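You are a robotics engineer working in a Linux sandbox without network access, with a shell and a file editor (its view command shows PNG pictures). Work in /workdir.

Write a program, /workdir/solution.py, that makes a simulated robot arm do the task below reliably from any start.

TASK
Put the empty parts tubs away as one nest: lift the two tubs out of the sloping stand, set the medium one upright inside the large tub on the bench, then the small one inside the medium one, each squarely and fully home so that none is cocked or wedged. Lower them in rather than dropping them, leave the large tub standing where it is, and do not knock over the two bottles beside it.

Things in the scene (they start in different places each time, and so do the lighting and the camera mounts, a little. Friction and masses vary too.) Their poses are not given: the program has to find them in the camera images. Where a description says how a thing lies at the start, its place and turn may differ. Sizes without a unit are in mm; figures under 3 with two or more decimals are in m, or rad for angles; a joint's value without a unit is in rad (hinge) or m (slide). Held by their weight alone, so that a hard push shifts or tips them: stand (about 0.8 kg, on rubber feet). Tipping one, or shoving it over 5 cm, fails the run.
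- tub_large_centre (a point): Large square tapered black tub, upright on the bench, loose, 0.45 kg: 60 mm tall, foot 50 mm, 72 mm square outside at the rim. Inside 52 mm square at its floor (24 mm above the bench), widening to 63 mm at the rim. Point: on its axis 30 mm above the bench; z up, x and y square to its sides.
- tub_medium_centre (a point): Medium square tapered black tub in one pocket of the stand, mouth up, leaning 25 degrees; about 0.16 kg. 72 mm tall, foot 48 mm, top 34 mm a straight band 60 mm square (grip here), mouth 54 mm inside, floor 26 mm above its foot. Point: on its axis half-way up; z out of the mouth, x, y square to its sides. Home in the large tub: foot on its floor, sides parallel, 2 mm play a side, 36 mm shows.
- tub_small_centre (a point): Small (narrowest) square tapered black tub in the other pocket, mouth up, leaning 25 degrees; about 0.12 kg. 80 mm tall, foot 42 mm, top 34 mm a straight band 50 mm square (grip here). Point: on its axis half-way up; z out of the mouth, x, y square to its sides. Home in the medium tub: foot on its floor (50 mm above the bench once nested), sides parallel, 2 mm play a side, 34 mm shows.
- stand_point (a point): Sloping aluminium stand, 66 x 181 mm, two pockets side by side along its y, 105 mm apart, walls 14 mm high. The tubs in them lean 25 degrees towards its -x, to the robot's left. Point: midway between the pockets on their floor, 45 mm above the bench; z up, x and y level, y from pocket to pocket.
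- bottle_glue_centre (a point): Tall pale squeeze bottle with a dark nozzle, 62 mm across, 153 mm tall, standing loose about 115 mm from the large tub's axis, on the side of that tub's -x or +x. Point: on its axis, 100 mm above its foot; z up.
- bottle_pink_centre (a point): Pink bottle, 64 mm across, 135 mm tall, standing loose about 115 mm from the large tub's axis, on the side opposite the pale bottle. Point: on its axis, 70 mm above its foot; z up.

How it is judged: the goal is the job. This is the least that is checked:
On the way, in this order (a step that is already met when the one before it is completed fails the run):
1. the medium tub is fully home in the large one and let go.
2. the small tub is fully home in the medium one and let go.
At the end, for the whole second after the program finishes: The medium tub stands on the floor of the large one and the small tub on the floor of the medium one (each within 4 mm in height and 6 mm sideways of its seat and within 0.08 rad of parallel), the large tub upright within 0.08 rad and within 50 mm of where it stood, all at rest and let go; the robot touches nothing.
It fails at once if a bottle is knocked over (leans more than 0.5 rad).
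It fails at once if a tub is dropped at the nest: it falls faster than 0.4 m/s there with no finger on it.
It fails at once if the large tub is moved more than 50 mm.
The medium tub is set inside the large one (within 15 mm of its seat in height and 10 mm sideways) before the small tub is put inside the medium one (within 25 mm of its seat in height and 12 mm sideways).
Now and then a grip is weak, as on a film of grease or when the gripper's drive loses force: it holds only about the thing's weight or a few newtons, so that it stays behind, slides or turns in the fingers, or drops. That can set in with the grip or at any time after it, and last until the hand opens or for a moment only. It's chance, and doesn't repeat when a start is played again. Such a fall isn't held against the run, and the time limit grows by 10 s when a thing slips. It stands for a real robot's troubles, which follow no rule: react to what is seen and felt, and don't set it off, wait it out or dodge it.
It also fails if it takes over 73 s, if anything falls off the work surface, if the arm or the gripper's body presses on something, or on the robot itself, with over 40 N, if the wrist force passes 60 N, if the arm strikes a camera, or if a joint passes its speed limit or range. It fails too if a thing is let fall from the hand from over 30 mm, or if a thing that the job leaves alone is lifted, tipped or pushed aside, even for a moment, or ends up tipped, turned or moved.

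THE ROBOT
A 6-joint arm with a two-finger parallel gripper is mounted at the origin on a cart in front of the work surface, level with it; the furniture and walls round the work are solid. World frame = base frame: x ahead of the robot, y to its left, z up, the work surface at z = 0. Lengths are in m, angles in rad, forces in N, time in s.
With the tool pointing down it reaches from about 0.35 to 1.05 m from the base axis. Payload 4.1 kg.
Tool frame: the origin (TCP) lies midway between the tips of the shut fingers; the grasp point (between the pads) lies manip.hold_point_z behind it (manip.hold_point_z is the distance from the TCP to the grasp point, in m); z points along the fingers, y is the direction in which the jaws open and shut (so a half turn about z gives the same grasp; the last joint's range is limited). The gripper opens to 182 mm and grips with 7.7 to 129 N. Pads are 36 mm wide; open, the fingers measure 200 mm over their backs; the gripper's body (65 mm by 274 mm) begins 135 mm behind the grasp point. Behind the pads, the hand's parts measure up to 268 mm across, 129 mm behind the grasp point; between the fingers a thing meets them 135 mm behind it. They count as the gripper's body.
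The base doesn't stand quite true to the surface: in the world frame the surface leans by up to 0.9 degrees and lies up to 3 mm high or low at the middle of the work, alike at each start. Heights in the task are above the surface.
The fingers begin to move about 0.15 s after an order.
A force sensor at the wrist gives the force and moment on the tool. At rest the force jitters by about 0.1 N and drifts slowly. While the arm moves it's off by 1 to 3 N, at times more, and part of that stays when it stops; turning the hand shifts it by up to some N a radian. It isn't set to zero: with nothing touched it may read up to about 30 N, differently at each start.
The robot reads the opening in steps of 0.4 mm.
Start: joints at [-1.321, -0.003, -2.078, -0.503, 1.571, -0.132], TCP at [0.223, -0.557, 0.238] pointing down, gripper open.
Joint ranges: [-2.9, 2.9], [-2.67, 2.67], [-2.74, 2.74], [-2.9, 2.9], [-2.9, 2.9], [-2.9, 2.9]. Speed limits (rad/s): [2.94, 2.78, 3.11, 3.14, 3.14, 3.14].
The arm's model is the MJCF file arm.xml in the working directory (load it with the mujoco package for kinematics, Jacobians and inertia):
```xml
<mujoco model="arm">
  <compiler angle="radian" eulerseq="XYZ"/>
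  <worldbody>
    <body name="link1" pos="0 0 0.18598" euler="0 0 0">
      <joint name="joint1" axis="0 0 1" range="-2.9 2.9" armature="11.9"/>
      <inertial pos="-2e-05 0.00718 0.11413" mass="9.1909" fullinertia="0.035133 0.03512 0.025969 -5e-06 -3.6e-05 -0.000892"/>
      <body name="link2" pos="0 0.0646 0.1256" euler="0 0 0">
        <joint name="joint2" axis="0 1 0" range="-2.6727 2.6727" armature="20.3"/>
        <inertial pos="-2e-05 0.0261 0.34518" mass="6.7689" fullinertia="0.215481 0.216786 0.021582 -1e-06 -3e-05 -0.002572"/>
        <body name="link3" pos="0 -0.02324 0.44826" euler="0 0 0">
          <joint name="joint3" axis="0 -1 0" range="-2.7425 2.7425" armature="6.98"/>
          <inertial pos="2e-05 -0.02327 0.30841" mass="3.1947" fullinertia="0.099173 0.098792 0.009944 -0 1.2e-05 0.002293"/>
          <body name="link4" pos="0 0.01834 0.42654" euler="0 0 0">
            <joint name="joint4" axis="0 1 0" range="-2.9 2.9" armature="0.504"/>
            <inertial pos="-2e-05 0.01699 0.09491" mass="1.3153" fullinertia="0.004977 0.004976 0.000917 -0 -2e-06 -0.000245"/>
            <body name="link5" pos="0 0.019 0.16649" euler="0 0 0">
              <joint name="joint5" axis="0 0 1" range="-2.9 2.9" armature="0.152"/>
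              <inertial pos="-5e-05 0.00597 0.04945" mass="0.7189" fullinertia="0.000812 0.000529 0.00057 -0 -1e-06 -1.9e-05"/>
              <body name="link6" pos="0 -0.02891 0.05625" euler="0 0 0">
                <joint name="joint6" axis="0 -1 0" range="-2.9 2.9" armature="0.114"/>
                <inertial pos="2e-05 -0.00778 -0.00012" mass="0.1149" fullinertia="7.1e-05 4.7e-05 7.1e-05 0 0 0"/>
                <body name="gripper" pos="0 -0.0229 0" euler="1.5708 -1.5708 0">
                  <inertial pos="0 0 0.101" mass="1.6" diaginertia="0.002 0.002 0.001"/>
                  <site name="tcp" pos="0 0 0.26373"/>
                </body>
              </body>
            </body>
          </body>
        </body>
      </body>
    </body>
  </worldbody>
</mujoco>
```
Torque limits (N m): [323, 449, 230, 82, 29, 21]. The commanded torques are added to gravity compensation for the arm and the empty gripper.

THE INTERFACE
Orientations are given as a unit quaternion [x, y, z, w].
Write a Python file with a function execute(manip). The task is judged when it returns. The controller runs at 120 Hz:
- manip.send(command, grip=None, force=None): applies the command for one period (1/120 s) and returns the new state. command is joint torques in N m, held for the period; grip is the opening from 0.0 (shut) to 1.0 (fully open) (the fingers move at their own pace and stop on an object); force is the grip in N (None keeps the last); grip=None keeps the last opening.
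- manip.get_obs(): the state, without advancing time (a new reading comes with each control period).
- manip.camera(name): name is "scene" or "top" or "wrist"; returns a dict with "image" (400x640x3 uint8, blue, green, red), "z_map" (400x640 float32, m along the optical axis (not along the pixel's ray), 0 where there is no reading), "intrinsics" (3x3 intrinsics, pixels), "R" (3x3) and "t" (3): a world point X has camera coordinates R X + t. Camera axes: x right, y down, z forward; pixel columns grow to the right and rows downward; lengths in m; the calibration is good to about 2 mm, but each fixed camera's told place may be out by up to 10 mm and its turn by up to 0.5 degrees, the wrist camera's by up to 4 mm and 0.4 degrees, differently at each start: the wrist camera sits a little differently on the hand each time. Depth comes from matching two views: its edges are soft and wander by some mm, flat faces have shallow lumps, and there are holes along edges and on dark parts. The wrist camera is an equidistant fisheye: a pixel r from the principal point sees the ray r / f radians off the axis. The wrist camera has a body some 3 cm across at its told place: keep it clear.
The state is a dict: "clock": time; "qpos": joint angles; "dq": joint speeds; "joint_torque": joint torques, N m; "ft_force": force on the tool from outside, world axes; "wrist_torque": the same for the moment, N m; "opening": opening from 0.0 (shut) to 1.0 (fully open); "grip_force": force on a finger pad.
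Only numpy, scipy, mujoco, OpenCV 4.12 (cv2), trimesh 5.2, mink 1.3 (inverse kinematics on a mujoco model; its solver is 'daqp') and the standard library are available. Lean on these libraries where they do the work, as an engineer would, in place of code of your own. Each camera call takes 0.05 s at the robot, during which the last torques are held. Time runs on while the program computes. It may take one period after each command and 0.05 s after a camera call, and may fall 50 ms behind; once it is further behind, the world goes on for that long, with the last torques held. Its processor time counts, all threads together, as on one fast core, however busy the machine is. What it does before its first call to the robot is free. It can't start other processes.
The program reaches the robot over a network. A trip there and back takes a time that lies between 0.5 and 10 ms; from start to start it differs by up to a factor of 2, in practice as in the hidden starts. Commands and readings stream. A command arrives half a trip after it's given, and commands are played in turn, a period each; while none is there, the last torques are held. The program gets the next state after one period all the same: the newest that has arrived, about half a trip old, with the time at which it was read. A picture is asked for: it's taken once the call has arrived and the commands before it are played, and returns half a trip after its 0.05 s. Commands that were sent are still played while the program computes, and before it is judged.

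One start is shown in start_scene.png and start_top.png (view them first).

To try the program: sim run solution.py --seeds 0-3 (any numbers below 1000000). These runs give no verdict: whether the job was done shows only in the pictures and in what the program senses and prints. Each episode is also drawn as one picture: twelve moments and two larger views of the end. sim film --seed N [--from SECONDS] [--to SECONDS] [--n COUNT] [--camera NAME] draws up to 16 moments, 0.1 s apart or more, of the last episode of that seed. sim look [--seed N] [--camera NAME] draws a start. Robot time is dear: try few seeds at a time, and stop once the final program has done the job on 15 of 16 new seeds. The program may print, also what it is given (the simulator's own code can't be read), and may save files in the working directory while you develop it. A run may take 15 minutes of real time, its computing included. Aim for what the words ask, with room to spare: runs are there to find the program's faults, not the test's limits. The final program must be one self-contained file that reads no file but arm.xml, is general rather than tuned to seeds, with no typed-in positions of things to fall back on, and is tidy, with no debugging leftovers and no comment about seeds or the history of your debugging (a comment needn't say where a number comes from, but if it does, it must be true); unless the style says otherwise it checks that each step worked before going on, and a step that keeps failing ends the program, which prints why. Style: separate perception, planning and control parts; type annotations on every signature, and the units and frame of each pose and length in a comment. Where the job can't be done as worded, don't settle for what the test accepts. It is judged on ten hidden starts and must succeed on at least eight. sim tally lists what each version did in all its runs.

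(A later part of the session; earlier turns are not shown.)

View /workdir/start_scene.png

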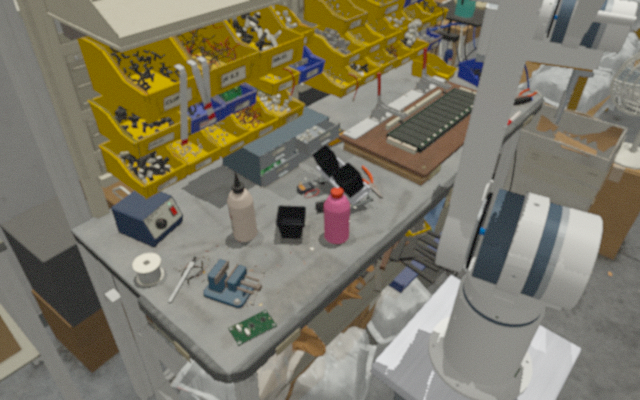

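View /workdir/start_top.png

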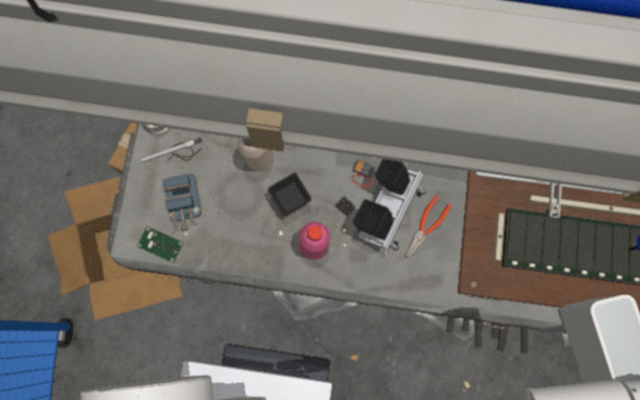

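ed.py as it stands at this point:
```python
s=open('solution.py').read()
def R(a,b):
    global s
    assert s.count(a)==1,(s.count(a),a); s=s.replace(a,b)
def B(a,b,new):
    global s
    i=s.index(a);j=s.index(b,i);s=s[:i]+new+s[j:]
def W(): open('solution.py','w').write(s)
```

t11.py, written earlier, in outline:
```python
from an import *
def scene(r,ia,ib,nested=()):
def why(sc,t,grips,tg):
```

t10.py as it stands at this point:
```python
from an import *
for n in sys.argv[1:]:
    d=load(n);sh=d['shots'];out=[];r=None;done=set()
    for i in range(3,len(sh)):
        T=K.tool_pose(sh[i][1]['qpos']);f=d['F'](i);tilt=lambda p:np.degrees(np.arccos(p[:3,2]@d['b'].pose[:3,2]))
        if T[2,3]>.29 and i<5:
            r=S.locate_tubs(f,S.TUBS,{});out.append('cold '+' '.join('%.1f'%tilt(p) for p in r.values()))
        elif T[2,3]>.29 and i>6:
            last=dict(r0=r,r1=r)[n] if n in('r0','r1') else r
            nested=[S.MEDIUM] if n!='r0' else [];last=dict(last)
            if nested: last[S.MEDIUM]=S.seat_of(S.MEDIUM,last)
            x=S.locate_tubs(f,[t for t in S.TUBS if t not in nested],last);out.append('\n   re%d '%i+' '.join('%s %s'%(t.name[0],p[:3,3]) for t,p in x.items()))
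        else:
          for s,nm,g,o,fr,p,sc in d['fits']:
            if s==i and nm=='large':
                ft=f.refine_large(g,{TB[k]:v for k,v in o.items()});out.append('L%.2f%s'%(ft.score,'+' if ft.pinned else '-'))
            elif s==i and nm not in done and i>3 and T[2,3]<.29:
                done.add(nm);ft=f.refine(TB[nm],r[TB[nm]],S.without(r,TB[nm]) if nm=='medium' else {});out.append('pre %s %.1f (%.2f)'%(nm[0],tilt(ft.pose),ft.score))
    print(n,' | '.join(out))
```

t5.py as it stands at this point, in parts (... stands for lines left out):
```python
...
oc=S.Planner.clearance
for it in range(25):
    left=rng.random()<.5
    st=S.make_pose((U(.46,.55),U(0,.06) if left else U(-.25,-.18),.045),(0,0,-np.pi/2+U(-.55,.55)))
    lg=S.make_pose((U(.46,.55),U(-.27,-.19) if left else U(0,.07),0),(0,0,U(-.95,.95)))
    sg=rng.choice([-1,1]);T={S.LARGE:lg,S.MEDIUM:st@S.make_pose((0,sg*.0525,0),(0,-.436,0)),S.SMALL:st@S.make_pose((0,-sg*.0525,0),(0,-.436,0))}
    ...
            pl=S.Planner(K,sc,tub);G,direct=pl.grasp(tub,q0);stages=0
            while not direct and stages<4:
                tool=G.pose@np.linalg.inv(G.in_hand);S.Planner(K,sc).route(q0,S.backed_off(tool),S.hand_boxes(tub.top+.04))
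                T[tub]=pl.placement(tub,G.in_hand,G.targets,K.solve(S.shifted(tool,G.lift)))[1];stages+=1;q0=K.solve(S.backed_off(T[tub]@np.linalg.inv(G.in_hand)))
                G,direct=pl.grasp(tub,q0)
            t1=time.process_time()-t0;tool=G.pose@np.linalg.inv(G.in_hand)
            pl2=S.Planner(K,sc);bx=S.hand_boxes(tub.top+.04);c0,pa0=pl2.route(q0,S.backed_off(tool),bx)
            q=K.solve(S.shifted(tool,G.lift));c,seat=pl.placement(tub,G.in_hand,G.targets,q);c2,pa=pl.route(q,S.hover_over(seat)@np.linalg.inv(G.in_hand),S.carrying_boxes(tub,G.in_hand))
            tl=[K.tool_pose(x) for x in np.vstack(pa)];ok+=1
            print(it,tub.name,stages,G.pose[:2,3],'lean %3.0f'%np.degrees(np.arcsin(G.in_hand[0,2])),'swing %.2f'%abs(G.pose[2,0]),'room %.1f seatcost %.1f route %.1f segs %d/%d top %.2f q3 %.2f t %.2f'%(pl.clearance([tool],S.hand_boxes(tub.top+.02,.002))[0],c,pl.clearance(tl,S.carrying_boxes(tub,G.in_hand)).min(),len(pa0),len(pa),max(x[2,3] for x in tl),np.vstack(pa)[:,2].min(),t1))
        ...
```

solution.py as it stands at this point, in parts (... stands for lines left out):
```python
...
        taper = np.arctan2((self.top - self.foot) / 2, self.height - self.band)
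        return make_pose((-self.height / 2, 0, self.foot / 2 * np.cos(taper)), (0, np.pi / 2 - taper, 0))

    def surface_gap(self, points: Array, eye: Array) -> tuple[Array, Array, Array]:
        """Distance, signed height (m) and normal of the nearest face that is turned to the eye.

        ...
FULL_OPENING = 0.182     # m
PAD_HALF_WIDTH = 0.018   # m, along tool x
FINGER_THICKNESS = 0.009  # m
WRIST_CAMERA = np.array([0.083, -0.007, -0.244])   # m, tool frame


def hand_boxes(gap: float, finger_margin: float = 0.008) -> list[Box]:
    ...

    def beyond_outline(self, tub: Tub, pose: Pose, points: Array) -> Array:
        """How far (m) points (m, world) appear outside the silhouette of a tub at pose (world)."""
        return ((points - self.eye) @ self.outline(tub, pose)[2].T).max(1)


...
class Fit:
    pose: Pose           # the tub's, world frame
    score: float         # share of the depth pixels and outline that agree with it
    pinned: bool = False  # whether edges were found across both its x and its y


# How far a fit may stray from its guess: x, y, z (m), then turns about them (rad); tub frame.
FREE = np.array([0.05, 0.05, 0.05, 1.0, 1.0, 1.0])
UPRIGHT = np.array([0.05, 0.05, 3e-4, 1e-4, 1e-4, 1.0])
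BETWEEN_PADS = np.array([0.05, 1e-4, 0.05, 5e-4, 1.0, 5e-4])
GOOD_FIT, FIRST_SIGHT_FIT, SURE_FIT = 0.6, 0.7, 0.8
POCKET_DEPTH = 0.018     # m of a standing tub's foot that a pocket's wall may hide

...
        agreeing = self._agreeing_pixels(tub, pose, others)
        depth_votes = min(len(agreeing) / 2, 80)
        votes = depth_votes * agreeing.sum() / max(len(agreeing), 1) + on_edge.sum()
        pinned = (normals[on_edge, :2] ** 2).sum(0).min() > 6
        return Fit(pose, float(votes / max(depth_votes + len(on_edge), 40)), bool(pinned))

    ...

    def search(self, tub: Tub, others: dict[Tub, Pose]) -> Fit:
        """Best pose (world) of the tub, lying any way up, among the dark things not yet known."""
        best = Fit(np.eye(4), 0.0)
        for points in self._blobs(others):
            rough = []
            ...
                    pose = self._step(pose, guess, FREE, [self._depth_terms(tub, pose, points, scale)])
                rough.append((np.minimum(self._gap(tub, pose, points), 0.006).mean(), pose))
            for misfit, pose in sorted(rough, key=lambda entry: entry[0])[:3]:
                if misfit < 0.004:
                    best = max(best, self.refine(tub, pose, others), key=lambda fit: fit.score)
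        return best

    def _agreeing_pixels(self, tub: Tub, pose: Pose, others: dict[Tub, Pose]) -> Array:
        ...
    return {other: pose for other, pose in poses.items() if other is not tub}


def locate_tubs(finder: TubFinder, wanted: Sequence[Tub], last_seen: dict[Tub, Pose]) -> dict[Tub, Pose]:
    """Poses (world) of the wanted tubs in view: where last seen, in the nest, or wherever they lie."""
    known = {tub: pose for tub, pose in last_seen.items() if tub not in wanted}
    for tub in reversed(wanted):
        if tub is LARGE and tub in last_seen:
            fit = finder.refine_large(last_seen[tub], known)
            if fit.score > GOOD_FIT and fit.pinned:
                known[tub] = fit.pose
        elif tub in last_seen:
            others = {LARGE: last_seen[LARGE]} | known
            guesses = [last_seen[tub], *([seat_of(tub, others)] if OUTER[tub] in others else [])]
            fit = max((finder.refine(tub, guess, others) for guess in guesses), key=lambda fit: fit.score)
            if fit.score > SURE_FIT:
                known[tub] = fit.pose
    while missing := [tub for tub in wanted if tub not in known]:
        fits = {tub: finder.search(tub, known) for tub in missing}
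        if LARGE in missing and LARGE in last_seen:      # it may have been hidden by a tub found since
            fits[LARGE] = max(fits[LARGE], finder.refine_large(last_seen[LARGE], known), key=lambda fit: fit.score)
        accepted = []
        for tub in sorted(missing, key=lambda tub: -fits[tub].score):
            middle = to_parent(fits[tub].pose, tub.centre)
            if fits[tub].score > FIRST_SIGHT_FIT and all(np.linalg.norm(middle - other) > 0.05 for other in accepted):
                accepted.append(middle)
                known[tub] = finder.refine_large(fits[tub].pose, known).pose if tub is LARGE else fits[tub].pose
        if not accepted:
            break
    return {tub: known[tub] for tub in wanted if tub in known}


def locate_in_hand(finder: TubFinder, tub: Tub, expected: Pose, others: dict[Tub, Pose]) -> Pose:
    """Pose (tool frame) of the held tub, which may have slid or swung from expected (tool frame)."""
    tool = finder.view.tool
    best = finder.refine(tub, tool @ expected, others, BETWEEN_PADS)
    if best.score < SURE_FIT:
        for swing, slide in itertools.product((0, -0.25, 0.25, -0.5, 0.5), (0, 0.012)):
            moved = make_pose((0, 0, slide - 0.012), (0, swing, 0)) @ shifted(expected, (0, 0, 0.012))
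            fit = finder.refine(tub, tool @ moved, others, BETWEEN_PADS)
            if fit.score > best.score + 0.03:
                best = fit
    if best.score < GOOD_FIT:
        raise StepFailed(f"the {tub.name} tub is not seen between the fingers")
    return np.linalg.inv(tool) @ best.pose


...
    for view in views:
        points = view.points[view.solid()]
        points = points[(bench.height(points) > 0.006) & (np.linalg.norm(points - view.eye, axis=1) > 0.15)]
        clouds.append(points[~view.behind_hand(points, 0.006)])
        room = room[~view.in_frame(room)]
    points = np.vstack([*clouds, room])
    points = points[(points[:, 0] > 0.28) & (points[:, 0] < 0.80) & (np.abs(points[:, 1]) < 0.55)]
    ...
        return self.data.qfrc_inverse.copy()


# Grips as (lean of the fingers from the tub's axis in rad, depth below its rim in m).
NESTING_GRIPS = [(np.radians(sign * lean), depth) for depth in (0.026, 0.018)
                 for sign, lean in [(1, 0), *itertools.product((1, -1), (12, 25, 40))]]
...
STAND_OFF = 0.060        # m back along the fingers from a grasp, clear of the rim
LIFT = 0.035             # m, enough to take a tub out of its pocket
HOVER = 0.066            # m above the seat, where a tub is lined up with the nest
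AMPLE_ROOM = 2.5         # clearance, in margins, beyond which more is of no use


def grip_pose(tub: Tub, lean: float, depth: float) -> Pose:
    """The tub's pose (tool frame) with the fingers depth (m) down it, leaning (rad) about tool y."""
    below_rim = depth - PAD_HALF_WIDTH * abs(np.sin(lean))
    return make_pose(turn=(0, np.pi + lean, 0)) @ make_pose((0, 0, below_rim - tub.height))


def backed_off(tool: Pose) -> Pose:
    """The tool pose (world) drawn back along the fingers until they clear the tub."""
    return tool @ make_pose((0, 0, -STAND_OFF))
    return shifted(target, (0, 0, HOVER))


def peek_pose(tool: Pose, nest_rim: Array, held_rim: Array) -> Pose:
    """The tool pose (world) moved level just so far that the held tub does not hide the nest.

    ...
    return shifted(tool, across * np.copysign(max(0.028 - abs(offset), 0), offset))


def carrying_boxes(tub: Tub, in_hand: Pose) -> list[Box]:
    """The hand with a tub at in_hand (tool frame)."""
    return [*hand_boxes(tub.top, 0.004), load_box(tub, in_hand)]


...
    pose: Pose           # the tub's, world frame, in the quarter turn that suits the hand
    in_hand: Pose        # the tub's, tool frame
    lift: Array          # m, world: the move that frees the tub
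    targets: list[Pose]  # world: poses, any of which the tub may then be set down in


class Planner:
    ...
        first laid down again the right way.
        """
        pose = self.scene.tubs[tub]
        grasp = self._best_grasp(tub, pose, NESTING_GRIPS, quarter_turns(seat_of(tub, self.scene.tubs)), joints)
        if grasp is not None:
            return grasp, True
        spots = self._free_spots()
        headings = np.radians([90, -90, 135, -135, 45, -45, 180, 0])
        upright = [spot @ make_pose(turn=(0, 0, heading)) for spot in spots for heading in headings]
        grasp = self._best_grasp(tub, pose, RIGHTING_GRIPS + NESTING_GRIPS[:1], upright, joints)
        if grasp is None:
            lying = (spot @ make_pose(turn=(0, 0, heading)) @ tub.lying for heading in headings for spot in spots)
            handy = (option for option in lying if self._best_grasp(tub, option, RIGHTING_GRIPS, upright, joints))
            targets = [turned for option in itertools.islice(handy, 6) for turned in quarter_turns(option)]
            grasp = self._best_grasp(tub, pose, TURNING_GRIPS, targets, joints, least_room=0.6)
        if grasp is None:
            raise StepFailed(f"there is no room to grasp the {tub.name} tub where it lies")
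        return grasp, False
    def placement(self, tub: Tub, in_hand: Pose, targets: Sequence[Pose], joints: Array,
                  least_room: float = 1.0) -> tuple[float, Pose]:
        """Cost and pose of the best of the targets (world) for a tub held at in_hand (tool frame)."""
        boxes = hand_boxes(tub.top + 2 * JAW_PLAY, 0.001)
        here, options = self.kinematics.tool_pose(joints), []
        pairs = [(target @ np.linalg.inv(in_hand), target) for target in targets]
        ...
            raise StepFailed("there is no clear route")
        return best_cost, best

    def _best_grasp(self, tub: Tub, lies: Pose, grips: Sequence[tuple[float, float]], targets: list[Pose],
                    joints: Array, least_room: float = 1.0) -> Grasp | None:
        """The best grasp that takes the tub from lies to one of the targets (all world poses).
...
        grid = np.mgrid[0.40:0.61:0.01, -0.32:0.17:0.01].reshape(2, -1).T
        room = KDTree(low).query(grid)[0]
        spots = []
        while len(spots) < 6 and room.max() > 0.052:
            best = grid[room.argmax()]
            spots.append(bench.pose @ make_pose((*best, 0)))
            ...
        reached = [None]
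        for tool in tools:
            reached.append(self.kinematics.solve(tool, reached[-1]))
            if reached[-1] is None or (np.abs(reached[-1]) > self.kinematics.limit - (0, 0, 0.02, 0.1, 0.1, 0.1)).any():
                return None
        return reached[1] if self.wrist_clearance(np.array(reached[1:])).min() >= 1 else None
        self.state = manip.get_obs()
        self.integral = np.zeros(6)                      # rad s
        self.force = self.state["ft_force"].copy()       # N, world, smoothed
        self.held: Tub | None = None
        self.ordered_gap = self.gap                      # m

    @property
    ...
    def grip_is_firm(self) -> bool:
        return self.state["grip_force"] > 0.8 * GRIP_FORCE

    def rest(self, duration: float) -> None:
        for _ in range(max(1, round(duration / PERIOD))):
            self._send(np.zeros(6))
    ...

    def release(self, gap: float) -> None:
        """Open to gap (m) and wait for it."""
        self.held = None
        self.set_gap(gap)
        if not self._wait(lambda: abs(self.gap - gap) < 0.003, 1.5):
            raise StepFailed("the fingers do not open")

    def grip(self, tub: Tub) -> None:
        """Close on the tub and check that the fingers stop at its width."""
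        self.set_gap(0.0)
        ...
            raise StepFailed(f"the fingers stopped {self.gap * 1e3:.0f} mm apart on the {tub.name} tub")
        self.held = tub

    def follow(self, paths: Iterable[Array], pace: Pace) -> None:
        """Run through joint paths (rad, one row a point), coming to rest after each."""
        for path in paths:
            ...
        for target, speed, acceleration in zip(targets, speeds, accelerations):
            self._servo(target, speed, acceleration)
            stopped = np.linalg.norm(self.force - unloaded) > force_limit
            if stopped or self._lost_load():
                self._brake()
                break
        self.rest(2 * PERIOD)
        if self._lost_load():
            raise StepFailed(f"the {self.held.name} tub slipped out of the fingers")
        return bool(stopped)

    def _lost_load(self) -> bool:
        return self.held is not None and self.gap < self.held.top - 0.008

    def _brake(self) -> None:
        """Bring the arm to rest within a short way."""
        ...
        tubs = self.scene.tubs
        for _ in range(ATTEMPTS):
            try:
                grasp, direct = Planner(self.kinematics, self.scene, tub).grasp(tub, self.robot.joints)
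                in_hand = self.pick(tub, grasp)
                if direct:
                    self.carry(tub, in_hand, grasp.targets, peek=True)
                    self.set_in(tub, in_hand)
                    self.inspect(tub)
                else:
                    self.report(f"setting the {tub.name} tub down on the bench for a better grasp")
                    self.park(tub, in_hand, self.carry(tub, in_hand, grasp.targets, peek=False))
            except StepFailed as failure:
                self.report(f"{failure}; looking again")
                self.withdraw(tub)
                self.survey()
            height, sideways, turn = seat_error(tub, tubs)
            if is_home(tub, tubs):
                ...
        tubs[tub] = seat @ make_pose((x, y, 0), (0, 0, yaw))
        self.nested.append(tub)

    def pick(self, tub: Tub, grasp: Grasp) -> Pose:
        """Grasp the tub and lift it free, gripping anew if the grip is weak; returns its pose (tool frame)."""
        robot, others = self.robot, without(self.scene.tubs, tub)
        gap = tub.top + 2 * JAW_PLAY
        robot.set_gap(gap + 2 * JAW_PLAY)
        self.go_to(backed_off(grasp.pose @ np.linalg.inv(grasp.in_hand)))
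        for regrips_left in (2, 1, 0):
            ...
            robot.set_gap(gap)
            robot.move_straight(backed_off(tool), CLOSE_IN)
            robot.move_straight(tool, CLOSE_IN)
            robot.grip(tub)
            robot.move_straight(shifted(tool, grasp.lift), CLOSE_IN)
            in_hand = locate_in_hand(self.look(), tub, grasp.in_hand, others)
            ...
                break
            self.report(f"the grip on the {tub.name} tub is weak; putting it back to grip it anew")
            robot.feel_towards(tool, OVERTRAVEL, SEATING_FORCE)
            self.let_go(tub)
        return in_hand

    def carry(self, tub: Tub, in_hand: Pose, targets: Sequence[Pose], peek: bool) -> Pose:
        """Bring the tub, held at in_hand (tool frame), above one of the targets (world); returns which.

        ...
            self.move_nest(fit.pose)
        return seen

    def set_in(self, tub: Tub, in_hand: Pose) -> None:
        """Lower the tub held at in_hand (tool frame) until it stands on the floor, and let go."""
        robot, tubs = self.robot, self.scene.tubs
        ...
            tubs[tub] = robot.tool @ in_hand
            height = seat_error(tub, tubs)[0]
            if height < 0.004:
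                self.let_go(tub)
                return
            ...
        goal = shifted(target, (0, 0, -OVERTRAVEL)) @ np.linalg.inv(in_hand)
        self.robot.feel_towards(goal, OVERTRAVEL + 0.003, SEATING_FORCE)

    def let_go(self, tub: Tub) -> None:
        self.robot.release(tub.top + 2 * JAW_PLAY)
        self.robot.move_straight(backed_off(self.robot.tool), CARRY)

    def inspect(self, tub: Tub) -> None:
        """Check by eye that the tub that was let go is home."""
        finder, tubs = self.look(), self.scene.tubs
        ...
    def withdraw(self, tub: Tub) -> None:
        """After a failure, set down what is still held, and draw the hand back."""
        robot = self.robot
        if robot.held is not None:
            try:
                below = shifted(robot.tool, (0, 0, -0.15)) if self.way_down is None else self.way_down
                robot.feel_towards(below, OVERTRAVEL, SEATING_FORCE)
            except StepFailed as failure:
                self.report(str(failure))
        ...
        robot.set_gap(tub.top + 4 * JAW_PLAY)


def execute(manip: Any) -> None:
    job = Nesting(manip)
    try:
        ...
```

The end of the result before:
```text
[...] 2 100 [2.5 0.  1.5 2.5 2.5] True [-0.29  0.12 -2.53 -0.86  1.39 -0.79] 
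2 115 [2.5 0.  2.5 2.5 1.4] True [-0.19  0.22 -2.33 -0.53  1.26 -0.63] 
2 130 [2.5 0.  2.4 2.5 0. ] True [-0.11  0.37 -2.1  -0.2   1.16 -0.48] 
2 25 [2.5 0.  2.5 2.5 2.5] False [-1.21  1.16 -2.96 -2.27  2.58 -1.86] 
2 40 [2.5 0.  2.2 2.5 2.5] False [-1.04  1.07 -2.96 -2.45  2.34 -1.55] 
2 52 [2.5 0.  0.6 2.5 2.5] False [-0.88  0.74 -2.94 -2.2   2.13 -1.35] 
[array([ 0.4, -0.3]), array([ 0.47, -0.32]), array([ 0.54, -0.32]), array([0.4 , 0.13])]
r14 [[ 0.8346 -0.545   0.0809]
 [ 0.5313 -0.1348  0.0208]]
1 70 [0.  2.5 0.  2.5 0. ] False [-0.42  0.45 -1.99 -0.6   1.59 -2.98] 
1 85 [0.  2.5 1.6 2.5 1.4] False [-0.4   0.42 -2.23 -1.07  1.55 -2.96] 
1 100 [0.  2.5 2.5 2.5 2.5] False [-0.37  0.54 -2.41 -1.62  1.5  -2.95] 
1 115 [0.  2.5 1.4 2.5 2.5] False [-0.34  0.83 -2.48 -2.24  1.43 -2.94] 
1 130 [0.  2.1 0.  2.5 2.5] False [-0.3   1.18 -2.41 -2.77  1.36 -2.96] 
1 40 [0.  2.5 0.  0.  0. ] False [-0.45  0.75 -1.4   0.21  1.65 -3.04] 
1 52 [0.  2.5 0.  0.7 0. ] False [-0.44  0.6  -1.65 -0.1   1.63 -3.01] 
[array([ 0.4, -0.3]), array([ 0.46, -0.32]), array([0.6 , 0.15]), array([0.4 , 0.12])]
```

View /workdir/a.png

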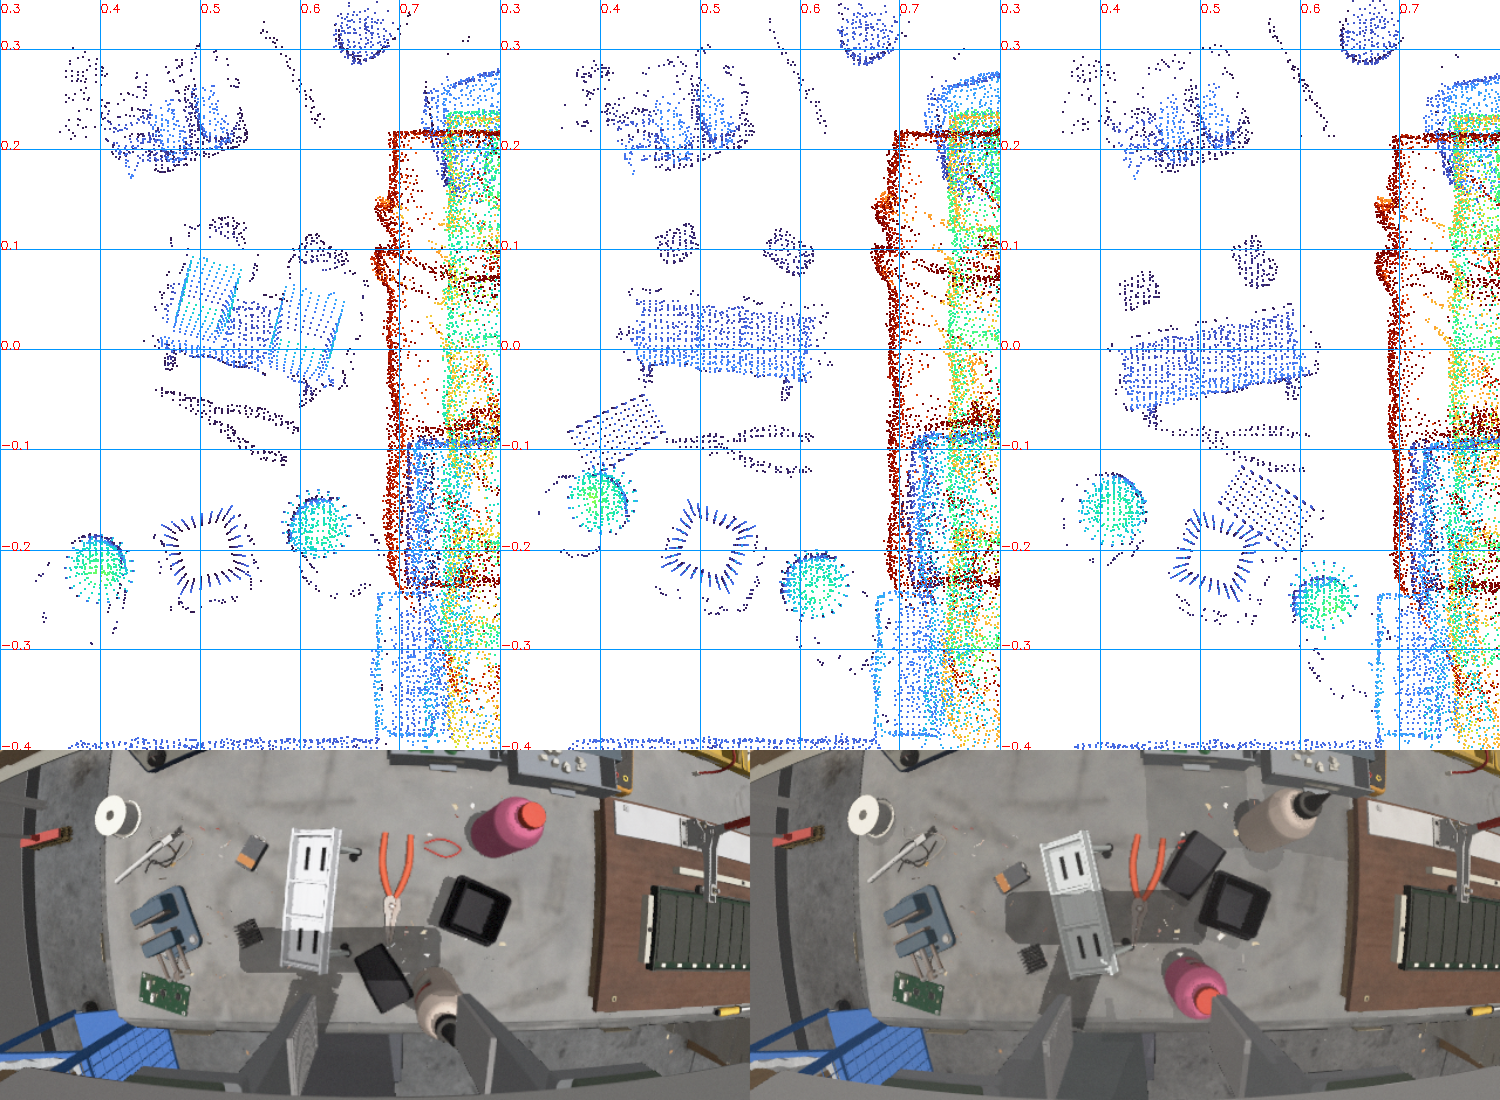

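```bash
cd /workdir; export OMP_NUM_THREADS=1 OPENBLAS_NUM_THREADS=1; python - <<'E'
from ed import *
import ed
# perception
R('''        return ((points - self.eye) @ self.outline(tub, pose)[2].T).max(1)''','''        if to_local(self.camera_pose, to_parent(pose, tub.hull))[:, 2].min() < 0.03:
            return np.full(len(points), np.inf)          # beside or behind the camera
        return ((points - self.eye) @ self.outline(tub, pose)[2].T).max(1)''')
R('''        clouds.append(points[~view.behind_hand(points, 0.006)])
''','''        for tub, pose in tubs.items():                   # depth smears a little way beyond an outline
            points = points[view.beyond_outline(tub, pose, points) > 0.008]
        clouds.append(points[~view.behind_hand(points, 0.006)])
''')
R("pinned = (normals[on_edge, :2] ** 2).sum(0).min() > 6","pinned = np.linalg.eigvalsh(normals[on_edge].T @ normals[on_edge])[1] > 6")
R("    pinned: bool = False  # whether edges were found across both its x and its y","    pinned: bool         # whether edges were found in two directions, so that it cannot slide")
R("Fit(np.eye(4), 0.0)","Fit(np.eye(4), 0.0, False)")
R('''                if misfit < 0.004:
                    best = max(best, self.refine(tub, pose, others), key=lambda fit: fit.score)
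''','''                if misfit < 0.004 and self.view.in_frame(to_parent(pose, tub.centre)):
                    fit = self.refine(tub, pose, others)
                    if fit.pinned and fit.score > best.score:
                        best = fit
''')
R('''        if LARGE in missing and LARGE in last_seen:      # it may have been hidden by a tub found since
            fits[LARGE] = max(fits[LARGE], finder.refine_large(last_seen[LARGE], known), key=lambda fit: fit.score)
''','')
B('def locate_tubs','def locate_in_hand','''def locate_tubs(finder: TubFinder, wanted: Sequence[Tub], last_seen: dict[Tub, Pose]) -> dict[Tub, Pose]:
    """Poses (world) of the wanted tubs in view: where last seen, in the nest, or wherever they lie."""
    known = {tub: pose for tub, pose in last_seen.items() if tub is LARGE or tub not in wanted}
    for tub in wanted:
        if tub is not LARGE and tub in last_seen:
            guesses = [last_seen[tub], *([seat_of(tub, known)] if OUTER[tub] in known else [])]
            fit = max((finder.refine(tub, guess, known) for guess in guesses), key=lambda fit: fit.score)
            if fit.score > SURE_FIT:
                known[tub] = fit.pose
    fits = {tub: finder.search(tub, known) for tub in wanted if tub not in known}
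    accepted = []
    for tub, fit in sorted(fits.items(), key=lambda item: -item[1].score):
        middle = to_parent(fit.pose, tub.centre)
        if fit.score > FIRST_SIGHT_FIT and all(np.linalg.norm(middle - other) > 0.05 for other in accepted):
            accepted.append(middle)
            known[tub] = fit.pose
    if LARGE in wanted and LARGE in known:
        others = without(known, LARGE)
        fit = finder.refine_large(known[LARGE], others)
        if fit.score < GOOD_FIT:                         # knocked aside, or else covered by another tub
            fit = finder.search(LARGE, others)
            fit = finder.refine_large(fit.pose, others) if fit.score > FIRST_SIGHT_FIT else fit
        if fit.score > GOOD_FIT and fit.pinned and fit.pose[2, 2] > 0.99:
            known[LARGE] = fit.pose
        elif all(np.linalg.norm(pose[:2, 3] - known[LARGE][:2, 3]) > 0.05 for pose in others.values()):
            del known[LARGE]
    return {tub: known[tub] for tub in wanted if tub in known}


''')
R("BETWEEN_PADS = np.array([0.05, 1e-4, 0.05, 5e-4, 1.0, 5e-4])\n","")
B('    tool = finder.view.tool\n    best = finder.refine','    if best.score < GOOD_FIT','''    tool = finder.view.tool
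    along_jaws = np.abs(expected[1, :3]) > 0.7           # the pads fix this axis of the tub
    freedom = np.r_[np.where(along_jaws, 1e-4, 0.05), np.where(along_jaws, 1.0, 5e-4)]
    best = finder.refine(tub, tool @ expected, others, freedom)
    if best.score < SURE_FIT:
        for swing, slide in itertools.product((0, -0.25, 0.25, -0.5, 0.5, -0.8, 0.8), (0, 0.012)):
            moved = make_pose((0, 0, slide - 0.012), (0, swing, 0)) @ shifted(expected, (0, 0, 0.012))
            fit = finder.refine(tub, tool @ moved, others, freedom)
            if fit.score > best.score + 0.03:
                best = fit
''')
R("WRIST_CAMERA = np.array([0.083, -0.007, -0.244])   # m, tool frame\n","")
R('''    def surface_gap''','''    def span(self, in_hand: Pose) -> float:
        """Its size (m) between the pads when its pose in the tool frame is in_hand."""
        return self.height if abs(in_hand[1, 2]) > 0.7 else self.top

    def surface_gap''')
# planning
B('# Grips as (lean','JAW_PLAY','')
B('def grip_pose','def backed_off','''def band_grip(tub: Tub, lean: float, depth: float) -> Pose:
    """The tub's pose (tool frame) with the pads depth (m) down its band, leaning (rad) from its axis."""
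    below_rim = depth - PAD_HALF_WIDTH * abs(np.sin(lean))
    return make_pose(turn=(0, np.pi + lean, 0)) @ make_pose((0, 0, below_rim - tub.height))


def end_grip(tub: Tub, lean: float, mouth_side: int) -> Pose:
    """The tub's pose (tool frame) between foot and rim, the fingers leaning (rad) from square to a side."""
    return (make_pose((0, 0, -0.005), (0, lean, 0)) @ make_pose(turn=(-mouth_side * np.pi / 2, 0, 0))
            @ make_pose(-tub.centre))


def nesting_grips(tub: Tub) -> list[Grip]:
    """Grips that leave the taper free to go into the nest."""
    return [Grip(band_grip(tub, lean, depth), 3 * abs(lean) + cost) for depth, cost in ((0.026, 0), (0.018, 2.5))
            for lean in np.radians([0, -10, 10, -18, 18, -26, 26, -38, 38])]


def righting_grips(tub: Tub) -> list[Grip]:
    """Grips that reach a tub from above both when it lies and when it stands."""
    return [Grip(band_grip(tub, lean, 0.032), 0) for lean in np.radians([0, -26, 26, -40, 40, -52, 52])]


def turning_grips(tub: Tub) -> list[Grip]:
    """Grips on a tub that lies on its side or stands on its rim."""
    across = [Grip(band_grip(tub, side * lean, 0.034), 0)
              for lean in np.radians([70, 85, 100, 115, 130]) for side in (-1, 1)]
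    return across + [Grip(end_grip(tub, lean, side), 2 + abs(lean)) for lean in (0, -0.3, 0.3) for side in (-1, 1)]


''')
R('''AMPLE_ROOM = 2.5         # clearance, in margins, beyond which more is of no use

''','''AMPLE_ROOM = 2.5         # clearance, in margins, beyond which more is of no use


@dataclass(frozen=True)
class Grip:
    in_hand: Pose        # the tub's, tool frame
    cost: float

''')
B('def peek_pose','def carrying_boxes','')
R("return [*hand_boxes(tub.top, 0.004), load_box","return [*hand_boxes(tub.span(in_hand), 0.004), load_box")
R("    targets: list[Pose]  # world: poses, any of which the tub may then be set down in\n","    target: Pose         # the tub's, world frame: where it is to be set down\n")
R("NESTING_GRIPS, quarter_turns(seat_of","nesting_grips(tub), quarter_turns(seat_of")
R("RIGHTING_GRIPS + NESTING_GRIPS[:1]","righting_grips(tub)")
R("option, RIGHTING_GRIPS,","option, righting_grips(tub),")
R("TURNING_GRIPS, targets","turning_grips(tub), targets")
R("        if grasp is None:\n            lying","        if grasp is None and pose[2, 2] < 0.8:\n            lying")
R("boxes = hand_boxes(tub.top + 2 * JAW_PLAY, 0.001)","boxes = hand_boxes(tub.span(in_hand) + 2 * JAW_PLAY, 0.001)")
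B('    def _best_grasp','    def _lift','''    def _best_grasp(self, tub: Tub, lies: Pose, grips: Sequence[Grip], targets: Sequence[Pose],
                    joints: Array, least_room: float = 1.0) -> Grasp | None:
        """The best grasp that takes the tub from lies to one of the targets (all world poses)."""
        lift = self._lift(tub, lies)
        options = []
        for pose, grip in itertools.product(quarter_turns(lies), grips):
            tool = pose @ np.linalg.inv(grip.in_hand)
            if tool[2, 2] < -0.5:
                swing = abs(pose[2, 0])                  # gravity's lever about the jaws' axis
                options.append((grip.cost + swing + 2 * (1 + tool[2, 2]), tool, pose, grip.in_hand))
        best_cost, best = np.inf, None
        for cost, tool, pose, in_hand in sorted(options, key=lambda option: option[0]):
            if cost + 0.6 >= best_cost:
                break
            tools = [shifted(tool, lift), tool, backed_off(tool)]
            room = self.clearance(tools, hand_boxes(tub.span(in_hand) + 2 * JAW_PLAY, 0.002)).min()
            cost += 2 * (AMPLE_ROOM - room)
            lifted = self._reach(tools) if room >= least_room and cost < best_cost else None
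            if lifted is None:
                continue
            try:
                price, target = self.placement(tub, in_hand, targets, lifted)
                cost += price + 0.2 * np.abs(lifted - joints).max()
                if cost < best_cost:
                    hover = hover_over(target) @ np.linalg.inv(in_hand)
                    cost += self.route(lifted, hover, carrying_boxes(tub, in_hand), least_room)[0]
            except StepFailed:
                continue
            if cost < best_cost:
                best_cost, best = cost, Grasp(pose, in_hand, lift, target)
        return best

''')
R("(0, 0, 0.02, 0.1, 0.1, 0.1)","(0, 0, 0.02, 0.1, 0.1, 0.06)")
R("room.max() > 0.052","room.max() > 0.05")
# control
R("        self.held: Tub | None = None\n","        self.load: float | None = None                   # m: the width of what is held\n")
R('''        self.held = None
        self.set_gap(gap)''','''        self.load = None
        self.set_gap(gap)''')
B('    def grip(self','    def follow','''    def grip(self, width: float) -> None:
        """Close the fingers and check that they stop at width (m)."""
        self.set_gap(0.0)
        self._wait(lambda: self.gap < width + 0.002, 1.0)
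        self.rest(0.25)
        if abs(self.gap - width) > 0.004:
            raise StepFailed(f"the fingers stopped {self.gap * 1e3:.0f} mm apart instead of {width * 1e3:.0f}")
        self.load = width

''')
R('''        if self._lost_load():
            raise StepFailed(f"the {self.held.name} tub slipped out of the fingers")
        return bool(stopped)

    def _lost_load(self) -> bool:
        return self.held is not None and self.gap < self.held.top - 0.008
''','''        if self.lost_load:
            raise StepFailed("the tub slipped out of the fingers")
        return bool(stopped)
''')
R("stopped or self._lost_load()","stopped or self.lost_load")
R('''    def rest(self''','''    @property
    def lost_load(self) -> bool:
        return self.load is not None and self.gap < self.load - 0.008

    def rest(self''')
# task
B('                grasp, direct = Planner','            except StepFailed as failure','''                grasp, direct = Planner(self.kinematics, self.scene, tub).grasp(tub, self.robot.joints)
                if direct:
                    self.sight_nest(tub, grasp)
                    in_hand = self.pick(tub, grasp)
                    self.carry(tub, in_hand, quarter_turns(seat_of(tub, tubs)))
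                    self.set_in(tub, in_hand)
                    self.inspect(tub)
                else:
                    self.report(f"setting the {tub.name} tub down on the bench for a better grasp")
                    in_hand = self.pick(tub, grasp)
                    self.carry(tub, in_hand, [grasp.target])
                    self.park(tub, in_hand, grasp.target)
''')
R('''    def pick(self''','''    def sight_nest(self, tub: Tub, grasp: Grasp) -> None:
        """Measure the nest beforehand if the grip will put the tub in the camera's way.

        The hand is turned as it will be for setting in, so that the camera's errors cancel.
        """
        if grasp.in_hand[0, 2] > 0.1:
            self.robot.set_gap(tub.top + 4 * JAW_PLAY)
            self.go_to(hover_over(backed_off(grasp.target @ np.linalg.inv(grasp.in_hand))))
            self.measure_nest(self.look())

    def pick(self''')
R("        gap = tub.top + 2 * JAW_PLAY\n","        width = tub.span(grasp.in_hand)\n        gap = width + 2 * JAW_PLAY\n")
R("robot.grip(tub)","robot.grip(width)")
B('    def carry(self','    def set_in','''    def carry(self, tub: Tub, in_hand: Pose, targets: Sequence[Pose]) -> None:
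        """Bring the tub, held at in_hand (tool frame), above the handiest of the targets (world)."""
        planner, joints = Planner(self.kinematics, self.scene, tub), self.robot.joints
        target = planner.placement(tub, in_hand, targets, joints, least_room=0.4)[1]
        hover = hover_over(target) @ np.linalg.inv(in_hand)
        paths = planner.route(joints, hover, carrying_boxes(tub, in_hand), least_room=0.4)[1]
        self.way_down = None
        self.robot.follow(paths, CARRY)

    def line_up(self, tub: Tub, in_hand: Pose) -> tuple[Pose, Pose]:
        """Centre the held tub over the nest, seeing both in one picture so that camera errors cancel.

        Takes the tub's last pose in the tool frame; returns its new one, and its seat (world).
        """
        tubs = self.scene.tubs
        for _ in range(4):
            finder = self.look()
            in_hand = locate_in_hand(finder, tub, in_hand, without(tubs, tub))
            tubs[tub] = held = finder.view.tool @ in_hand
            self.measure_nest(finder)
            seat = nearest_turn(seat_of(tub, tubs), held)
            hover = hover_over(seat)
            self.robot.move_straight(hover @ np.linalg.inv(in_hand), CLOSE_IN)
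            if (np.linalg.norm(to_local(hover, held[:3, 3])[:2]) < 0.004
                    and np.linalg.norm(turn_between(hover, held)) < 0.05):
                return in_hand, seat
        raise StepFailed(f"the {tub.name} tub keeps moving in the fingers")

    def measure_nest(self, finder: TubFinder) -> None:
        """Update the nest's pose, if the picture shows enough of it."""
        fit = finder.refine_large(self.scene.tubs[LARGE], without(self.scene.tubs, LARGE))
        if fit.score > SURE_FIT and fit.pinned:
            self.move_nest(fit.pose)

''')
ed.s=ed.s.replace("self.let_go(tub)","self.let_go()")
B('    def let_go','    def inspect','''    def let_go(self) -> None:
        self.robot.release(self.robot.gap + 2 * JAW_PLAY)
        self.robot.move_straight(backed_off(self.robot.tool), CARRY)

''')
B('        if robot.held is not None:','def execute','''        if robot.load is not None and not robot.lost_load:
            below = shifted(robot.tool, (0, 0, -0.15)) if self.way_down is None else self.way_down
            try:
                robot.feel_towards(below, OVERTRAVEL, SEATING_FORCE)
            except StepFailed as failure:
                self.report(str(failure))
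        robot.load = None
        if robot.ordered_gap == 0 and robot.gap > tub.foot:
            robot.release(robot.gap + 2 * JAW_PLAY)
        if robot.tool[2, 3] < LOOKOUTS[0][2, 3] - STAND_OFF:
            robot.move_straight(backed_off(robot.tool), CARRY)
        robot.set_gap(tub.top + 4 * JAW_PLAY)


''')
W()
s=open('t5.py').read().replace("pl.placement(tub,G.in_hand,G.targets,K.solve(S.shifted(tool,G.lift)))[1]","G.target").replace("G.targets","[G.target]").replace("U(.46,.55),U(0,.06)","U(.46,.57),U(-.06,.06)").replace("range(25)","range(int(sys.argv[3]))").replace("q=K.solve(S.shifted","pl2.route(q0,S.hover_over(S.backed_off(G.target@np.linalg.inv(G.in_hand))),bx) if G.in_hand[0,2]>.1 else 0\n            q=K.solve(S.shifted")
open('t5.py','w').write(s)
E
cat > t12.py <<'E'
from t11 import *
for r,a,t in(('r11',4,S.MEDIUM),('r11',8,S.MEDIUM),('r15',4,S.MEDIUM),('r10',4,S.SMALL),('r15',-1,S.SMALL),('r14',-1,S.SMALL),('r0',14,S.SMALL)):
    if a<0: a=len(load(r)['shots'])-1
    d,sc=scene(r,a-1,a);q0=K.solve(S.LOOKOUTS[1]);t0=time.process_time()
    try:
        for k in range(4):
            G,direct=S.Planner(K,sc,t).grasp(t,q0);print(r,direct,G.in_hand[:3,2],G.target[:3,3],G.target[:3,2],round(time.process_time()-t0,1))
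            if direct: break
            sc.tubs[t]=G.target
    except S.StepFailed as e: print(r,e)
d=load('r11');f=d['F'](4);last=S.locate_tubs(f,S.TUBS,{})
for i in(19,20,21): print({t.name:p[:3,2:].T.ravel() for t,p in S.locate_tubs(d['F'](i),S.TUBS,last).items()})
d=load('r10');last=S.locate_tubs(d['F'](4),S.TUBS,{});last[S.MEDIUM]=S.seat_of(S.MEDIUM,last)
print({t.name:p[:3,2:].T.ravel() for t,p in S.locate_tubs(d['F'](18),[S.LARGE,S.SMALL],last).items()})
E
python t12.py > o3 2>&1 & python t5.py norm 3 120 > o1 & python t5.py fall 1 25 > o2 & python t10.py r0 r1 r5 r7 >o4; wait; cat o3 o4; grep FAIL o1; tail -1 o1; awk '{print $3}' o1 | sort | uniq -c|tail -4;  grep -o 'lean *[-0-9]*' o1 | sort | uniq -c; cut -c1-130 o2 | grep -v FAIL
```

```text
r11 True [ 0.4384  0.     -0.8988] [ 0.5052 -0.1999  0.0232] [0.0141 0.     0.9999] 0.4
r11 True [ 0.4384  0.     -0.8988] [ 0.5052 -0.1998  0.0233] [0.0141 0.     0.9999] 0.2
r15 True [ 0.309   0.     -0.9511] [ 0.5067 -0.1987  0.0257] [ 0.0113 -0.0047  0.9999] 0.1
r10 True [ 0.309   0.     -0.9511] [ 0.5081 -0.0468  0.0656] [-0.0351  0.3894  0.9204] 0.1
r15 there is no room to grasp the small tub where it lies
r14 False [0. 1. 0.] [0.4001 0.16   0.0218] [ 0.0006 -0.9961  0.0886] 3.1
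r14 False [-0.6428  0.     -0.766 ] [0.4   0.12  0.001] [0.0069 0.002  1.    ] 3.1
r14 True [ 0.  0. -1.] [ 0.5157 -0.2049  0.0508] [0.0069 0.002  1.    ] 3.2
r0 there is no room to grasp the small tub where it lies
{'large': array([ 0.0141,  0.    ,  0.9999,  0.5048, -0.1998, -0.0008]), 'medium': array([-0.1515,  0.6473,  0.7471,  0.5089, -0.2187,  0.0467]), 'small': array([0.1202, 0.4054, 0.9062, 0.499 , 0.0298, 0.0403])}
{'large': array([ 0.0141,  0.    ,  0.9999,  0.5048, -0.1998, -0.0008]), 'medium': array([-0.2024,  0.6662,  0.7178,  0.5127, -0.2188,  0.0491]), 'small': array([0.1052, 0.3848, 0.917 , 0.5009, 0.0318, 0.0399])}
{'large': array([ 0.0141,  0.    ,  0.9999,  0.5036, -0.1998, -0.0011]), 'medium': array([-0.1608,  0.6402,  0.7512,  0.5082, -0.2188,  0.046 ]), 'small': array([0.122 , 0.4015, 0.9077, 0.4983, 0.0303, 0.0396])}
{'large': array([ 0.0064,  0.    ,  1.    ,  0.4801, -0.2047, -0.0007]), 'small': array([-0.5684, -0.409 ,  0.7139,  0.4939, -0.1959,  0.0847])}
r0 cold 0.0 21.7 26.1 | pre m 25.8 (0.97) | L0.87+ | L0.99+ | pre s 25.0 (0.98) | 
   re11 l [ 0.4941 -0.2458 -0.0013] m [ 0.4945 -0.2466  0.0228] s [0.5898 0.0906 0.0243] | 
   re12 l [ 0.4949 -0.2464 -0.0018] m [ 0.4947 -0.2455  0.0216] s [0.59   0.0912 0.0235] | 
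   re13 l [ 0.4942 -0.2457 -0.0014] m [ 0.4945 -0.2457  0.0226] s [0.5894 0.0903 0.0253] | 
   re14 l [ 0.4942 -0.2457 -0.0013] m [ 0.4961 -0.2455  0.0228] s [0.5896 0.0904 0.0249] | 
   re15 l [ 0.4941 -0.2456 -0.0012] m [ 0.4958 -0.2452  0.0229] s [0.5895 0.0904 0.0249]
r1 cold 0.0 23.8 23.9 | pre m 25.2 (0.98) | L0.85+ | L0.92+ | pre s 26.7 (0.98) | L0.99+ | L0.92+ | 
   re14 l [0.5178 0.0251 0.0006] s [0.5205 0.0258 0.0505] | 
   re15 l [ 0.5194  0.0262 -0.0005] s [0.5233 0.028  0.0497] | 
   re16 l [0.5183 0.0267 0.0016] s [0.5217 0.0223 0.0495] | L0.98+ | L0.98+
r5 cold 0.0 25.5 24.2 | cold 0.0 23.9 25.8 | pre m 24.8 (0.97) | L0.84+ | L0.97+ | pre s 24.8 (0.97) | L0.76- | 
   re14 l [ 0.4944 -0.2462 -0.0014] s [ 0.4968 -0.2456  0.0489] | 
   re15 l [ 0.4953 -0.2459 -0.0011] s [ 0.4972 -0.2466  0.0492]
r7 cold 0.0 25.0 23.9 | cold 0.0 24.4 24.1 | pre m 22.0 (0.96) | L0.90+ | L0.85+ | pre s 24.0 (0.95) | 
   re12 l [ 0.5473  0.0815 -0.0011] s [ 0.5264 -0.188   0.0393] | 
   re13 l [ 0.5461  0.0806 -0.0009] s [ 0.5242 -0.1888  0.0392] | L0.96+ | L1.00+
11 small [ 0.6161 -0.2167  0.045 ] [0.1308 0.4015 0.9064] FAIL there is no room to grasp the small tub where it lies t 0.1
48 small [ 0.6179 -0.2226  0.045 ] [0.0141 0.4221 0.9064] FAIL there is no room to grasp the small tub where it lies t 0.1
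234 236
      1 
    233 0
      1 1
      2 [
    130 lean   0
     37 lean  10
     25 lean  18
     12 lean  26
      2 lean  38
     21 lean -10
      6 lean -18
      1 lean -26
0 medium 1 [ 0.4357 -0.1446] lean -26 swing 0.99 room 2.5 seatcost 0.4 route 1.4 segs 3/3 top 0.29 q3 -2.65 t 3.64
0 small 1 [ 0.4002 -0.26  ] lean  38 swing 1.00 room 1.9 seatcost 0.4 route 2.5 segs 2/3 top 0.28 q3 -2.67 t 3.49
1 medium 1 [0.52 0.12] lean   0 swing 0.01 room 2.5 seatcost 0.2 route 2.5 segs 3/3 top 0.21 q3 -2.39 t 0.54
1 small 1 [0.4602 0.05  ] lean  38 swing 1.00 room 2.1 seatcost 0.4 route 2.0 segs 3/3 top 0.23 q3 -2.32 t 1.64
2 medium 2 [0.52 0.12] lean   0 swing 0.01 room 2.5 seatcost 0.2 route 2.2 segs 3/3 top 0.24 q3 -2.39 t 1.61
2 small 2 [0.4  0.09] lean -10 swing 0.00 room 2.5 seatcost 0.2 route 2.5 segs 3/3 top 0.18 q3 -2.63 t 1.24
3 medium 1 [ 0.4257 -0.2046] lean -26 swing 0.99 room 2.4 seatcost 0.4 route 2.4 segs 3/3 top 0.29 q3 -2.59 t 4.57
3 small 1 [ 0.4002 -0.11  ] lean -38 swing 1.00 room 2.5 seatcost 0.5 route 2.1 segs 1/3 top 0.31 q3 -2.64 t 2.78
4 medium 2 [0.54 0.13] lean   0 swing 0.01 room 2.4 seatcost 0.1 route 2.2 segs 3/2 top 0.14 q3 -2.49 t 5.85
4 small 2 [ 0.4 -0.1] lean   0 swing 0.01 room 2.5 seatcost 0.1 route 2.5 segs 1/2 top 0.17 q3 -2.66 t 2.18
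5 medium 1 [0.6157 0.1045] lean -38 swing 0.99 room 2.5 seatcost 0.4 route 2.2 segs 1/3 top 0.27 q3 -2.53 t 3.03
5 small 2 [0.4  0.11] lean   0 swing 0.00 room 2.5 seatcost 0.2 route 2.5 segs 3/3 top 0.21 q3 -2.65 t 2.03
6 medium 2 [0.5999 0.13  ] lean -18 swing 0.01 room 2.5 seatcost 0.2 route 2.5 segs 3/3 top 0.22 q3 -2.42 t 4.72
6 small 0 [0.6138 0.0632] lean -38 swing 1.00 room 2.1 seatcost 0.4 route 2.4 segs 1/3 top 0.23 q3 -2.58 t 0.13
7 medium 2 [ 0.47 -0.29] lean   0 swing 0.01 room 2.5 seatcost 0.2 route 2.5 segs 3/3 top 0.24 q3 -2.49 t 2.62
7 small 2 [ 0.4  -0.09] lean -10 swing 0.00 room 2.5 seatcost 0.1 route 2.5 segs 1/2 top 0.18 q3 -2.61 t 2.02
8 medium 2 [0.4  0.13] lean   0 swing 0.00 room 2.5 seatcost 0.3 route 2.5 segs 3/2 top 0.14 q3 -2.65 t 4.76
8 small 2 [ 0.5 -0.1] lean   0 swing 0.01 room 2.5 seatcost 0.1 route 2.5 segs 3/2 top 0.17 q3 -2.44 t 1.00
9 medium 1 [0.4957 0.0845] lean -26 swing 0.99 room 1.0 seatcost 0.4 route 2.5 segs 3/3 top 0.29 q3 -2.71 t 5.43
9 small 2 [0.47 0.11] lean   0 swing 0.00 room 2.5 seatcost 0.6 route 2.3 segs 3/2 top 0.17 q3 -2.50 t 5.18
10 medium 1 [0.4003 0.106 ] lean -38 swing 0.99 room 1.3 seatcost 1.0 route 2.5 segs 3/3 top 0.18 q3 -2.57 t 2.61
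10 small 1 [0.4602 0.04  ] lean -38 swing 1.00 room 2.1 seatcost 0.4 route 2.5 segs 3/3 top 0.28 q3 -2.26 t 0.96
11 medium 2 [ 0.47 -0.32] lean   0 swing 0.01 room 2.5 seatcost 0.2 route 2.5 segs 3/3 top 0.24 q3 -2.40 t 1.47
11 small 2 [ 0.47 -0.32] lean   0 swing 0.00 room 2.5 seatcost 0.2 route 2.5 segs 3/3 top 0.17 q3 -2.44 t 2.54
12 medium 1 [0.6157 0.0945] lean -26 swing 0.99 room 1.1 seatcost 0.4 route 2.1 segs 2/3 top 0.19 q3 -2.62 t 5.59
12 small 2 [0.53 0.11] lean   0 swing 0.01 room 2.5 seatcost 0.2 route 2.1 segs 3/2 top 0.17 q3 -2.37 t 1.59
13 medium 2 [ 0.52 -0.31] lean   0 swing 0.01 room 2.5 seatcost 0.2 route 2.2 segs 3/3 top 0.19 q3 -2.36 t 1.34
13 small 1 [ 0.4002 -0.02  ] lean  38 swing 1.00 room 2.3 seatcost 0.7 route 2.5 segs 1/3 top 0.27 q3 -2.34 t 3.53
14 medium 1 [0.4003 0.146 ] lean -38 swing 0.99 room 1.7 seatcost 0.4 route 2.5 segs 3/3 top 0.22 q3 -2.62 t 2.06
14 small 1 [0.5999 0.12  ] lean -18 swing 0.01 room 2.5 seatcost 0.2 route 2.5 segs 3/3 top 0.18 q3 -2.51 t 0.59
15 medium 1 [ 0.6057 -0.2746] lean -38 swing 0.99 room 2.5 seatcost 0.4 route 2.0 segs 2/3 top 0.25 q3 -2.34 t 1.86
15 small 2 [ 0.53 -0.07] lean   0 swing 0.01 room 2.5 seatcost 0.1 route 2.5 segs 3/2 top 0.17 q3 -2.38 t 1.94
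16 medium 1 [ 0.5003 -0.064 ] lean  26 swing 0.99 room 1.1 seatcost 0.7 route 2.5 segs 3/3 top 0.17 q3 -2.41 t 5.30
16 small 1 [ 0.4702 -0.06  ] lean  38 swing 1.00 room 1.5 seatcost 0.8 route 2.5 segs 3/3 top 0.27 q3 -2.33 t 6.04
17 medium 2 [ 0.4  -0.17] lean   0 swing 0.01 room 2.5 seatcost 0.1 route 2.1 segs 3/3 top 0.17 q3 -2.62 t 0.88
17 small 2 [ 0.4  -0.05] lean -10 swing 0.00 room 2.5 seatcost 0.2 route 2.5 segs 3/2 top 0.18 q3 -2.64 t 0.81
18 medium 2 [0.5999 0.14  ] lean -18 swing 0.01 room 2.5 seatcost 0.2 route 1.8 segs 3/2 top 0.14 q3 -2.59 t 4.05
18 small 1 [ 0.5102 -0.15  ] lean  38 swing 1.00 room 2.1 seatcost 0.4 route 2.5 segs 3/3 top 0.28 q3 -2.44 t 3.97
19 medium 2 [0.4  0.11] lean   0 swing 0.01 room 2.5 seatcost 0.2 route 2.5 segs 1/3 top 0.24 q3 -2.66 t 3.74
19 small 2 [0.4  0.11] lean   0 swing 0.00 room 2.5 seatcost 0.2 route 2.5 segs 3/2 top 0.18 q3 -2.65 t 2.59
20 medium 1 [0.4003 0.146 ] lean -38 swing 0.99 room 1.9 seatcost 0.9 route 2.3 segs 3/3 top 0.21 q3 -2.62 t 4.58
20 small 2 [0.4  0.11] lean   0 swing 0.01 room 2.5 seatcost 0.2 route 2.5 segs 1/2 top 0.18 q3 -2.65 t 3.09
21 small 2 [ 0.4 -0.3] lean   0 swing 0.00 room 2.5 seatcost 0.1 route 2.5 segs 1/2 top 0.17 q3 -2.46 t 2.58
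22 medium 0 [ 0.4187 -0.2173] lean  38 swing 1.00 room 2.1 seatcost 0.6 route 2.0 segs 1/3 top 0.17 q3 -2.43 t 0.04
22 small 1 [ 0.4285 -0.2518] lean -38 swing 1.00 room 2.5 seatcost 1.1 route 2.5 segs 3/3 top 0.27 q3 -2.41 t 3.82
23 medium 2 [ 0.4  -0.14] lean   0 swing 0.00 room 2.5 seatcost 0.1 route 2.4 segs 1/3 top 0.24 q3 -2.64 t 1.63
23 small 0 [ 0.4299 -0.157 ] lean  38 swing 1.00 room 2.5 seatcost 0.5 route 2.3 segs 1/3 top 0.27 q3 -2.65 t 0.16
24 medium 2 [ 0.58 -0.3 ] lean   0 swing 0.01 room 2.5 seatcost 0.2 route 2.4 segs 3/2 top 0.14 q3 -2.37 t 6.01
24 small 2 [0.48 0.11] lean   0 swing 0.00 room 2.5 seatcost 0.2 route 2.5 segs 3/3 top 0.17 q3 -2.48 t 2.20
49 50
```

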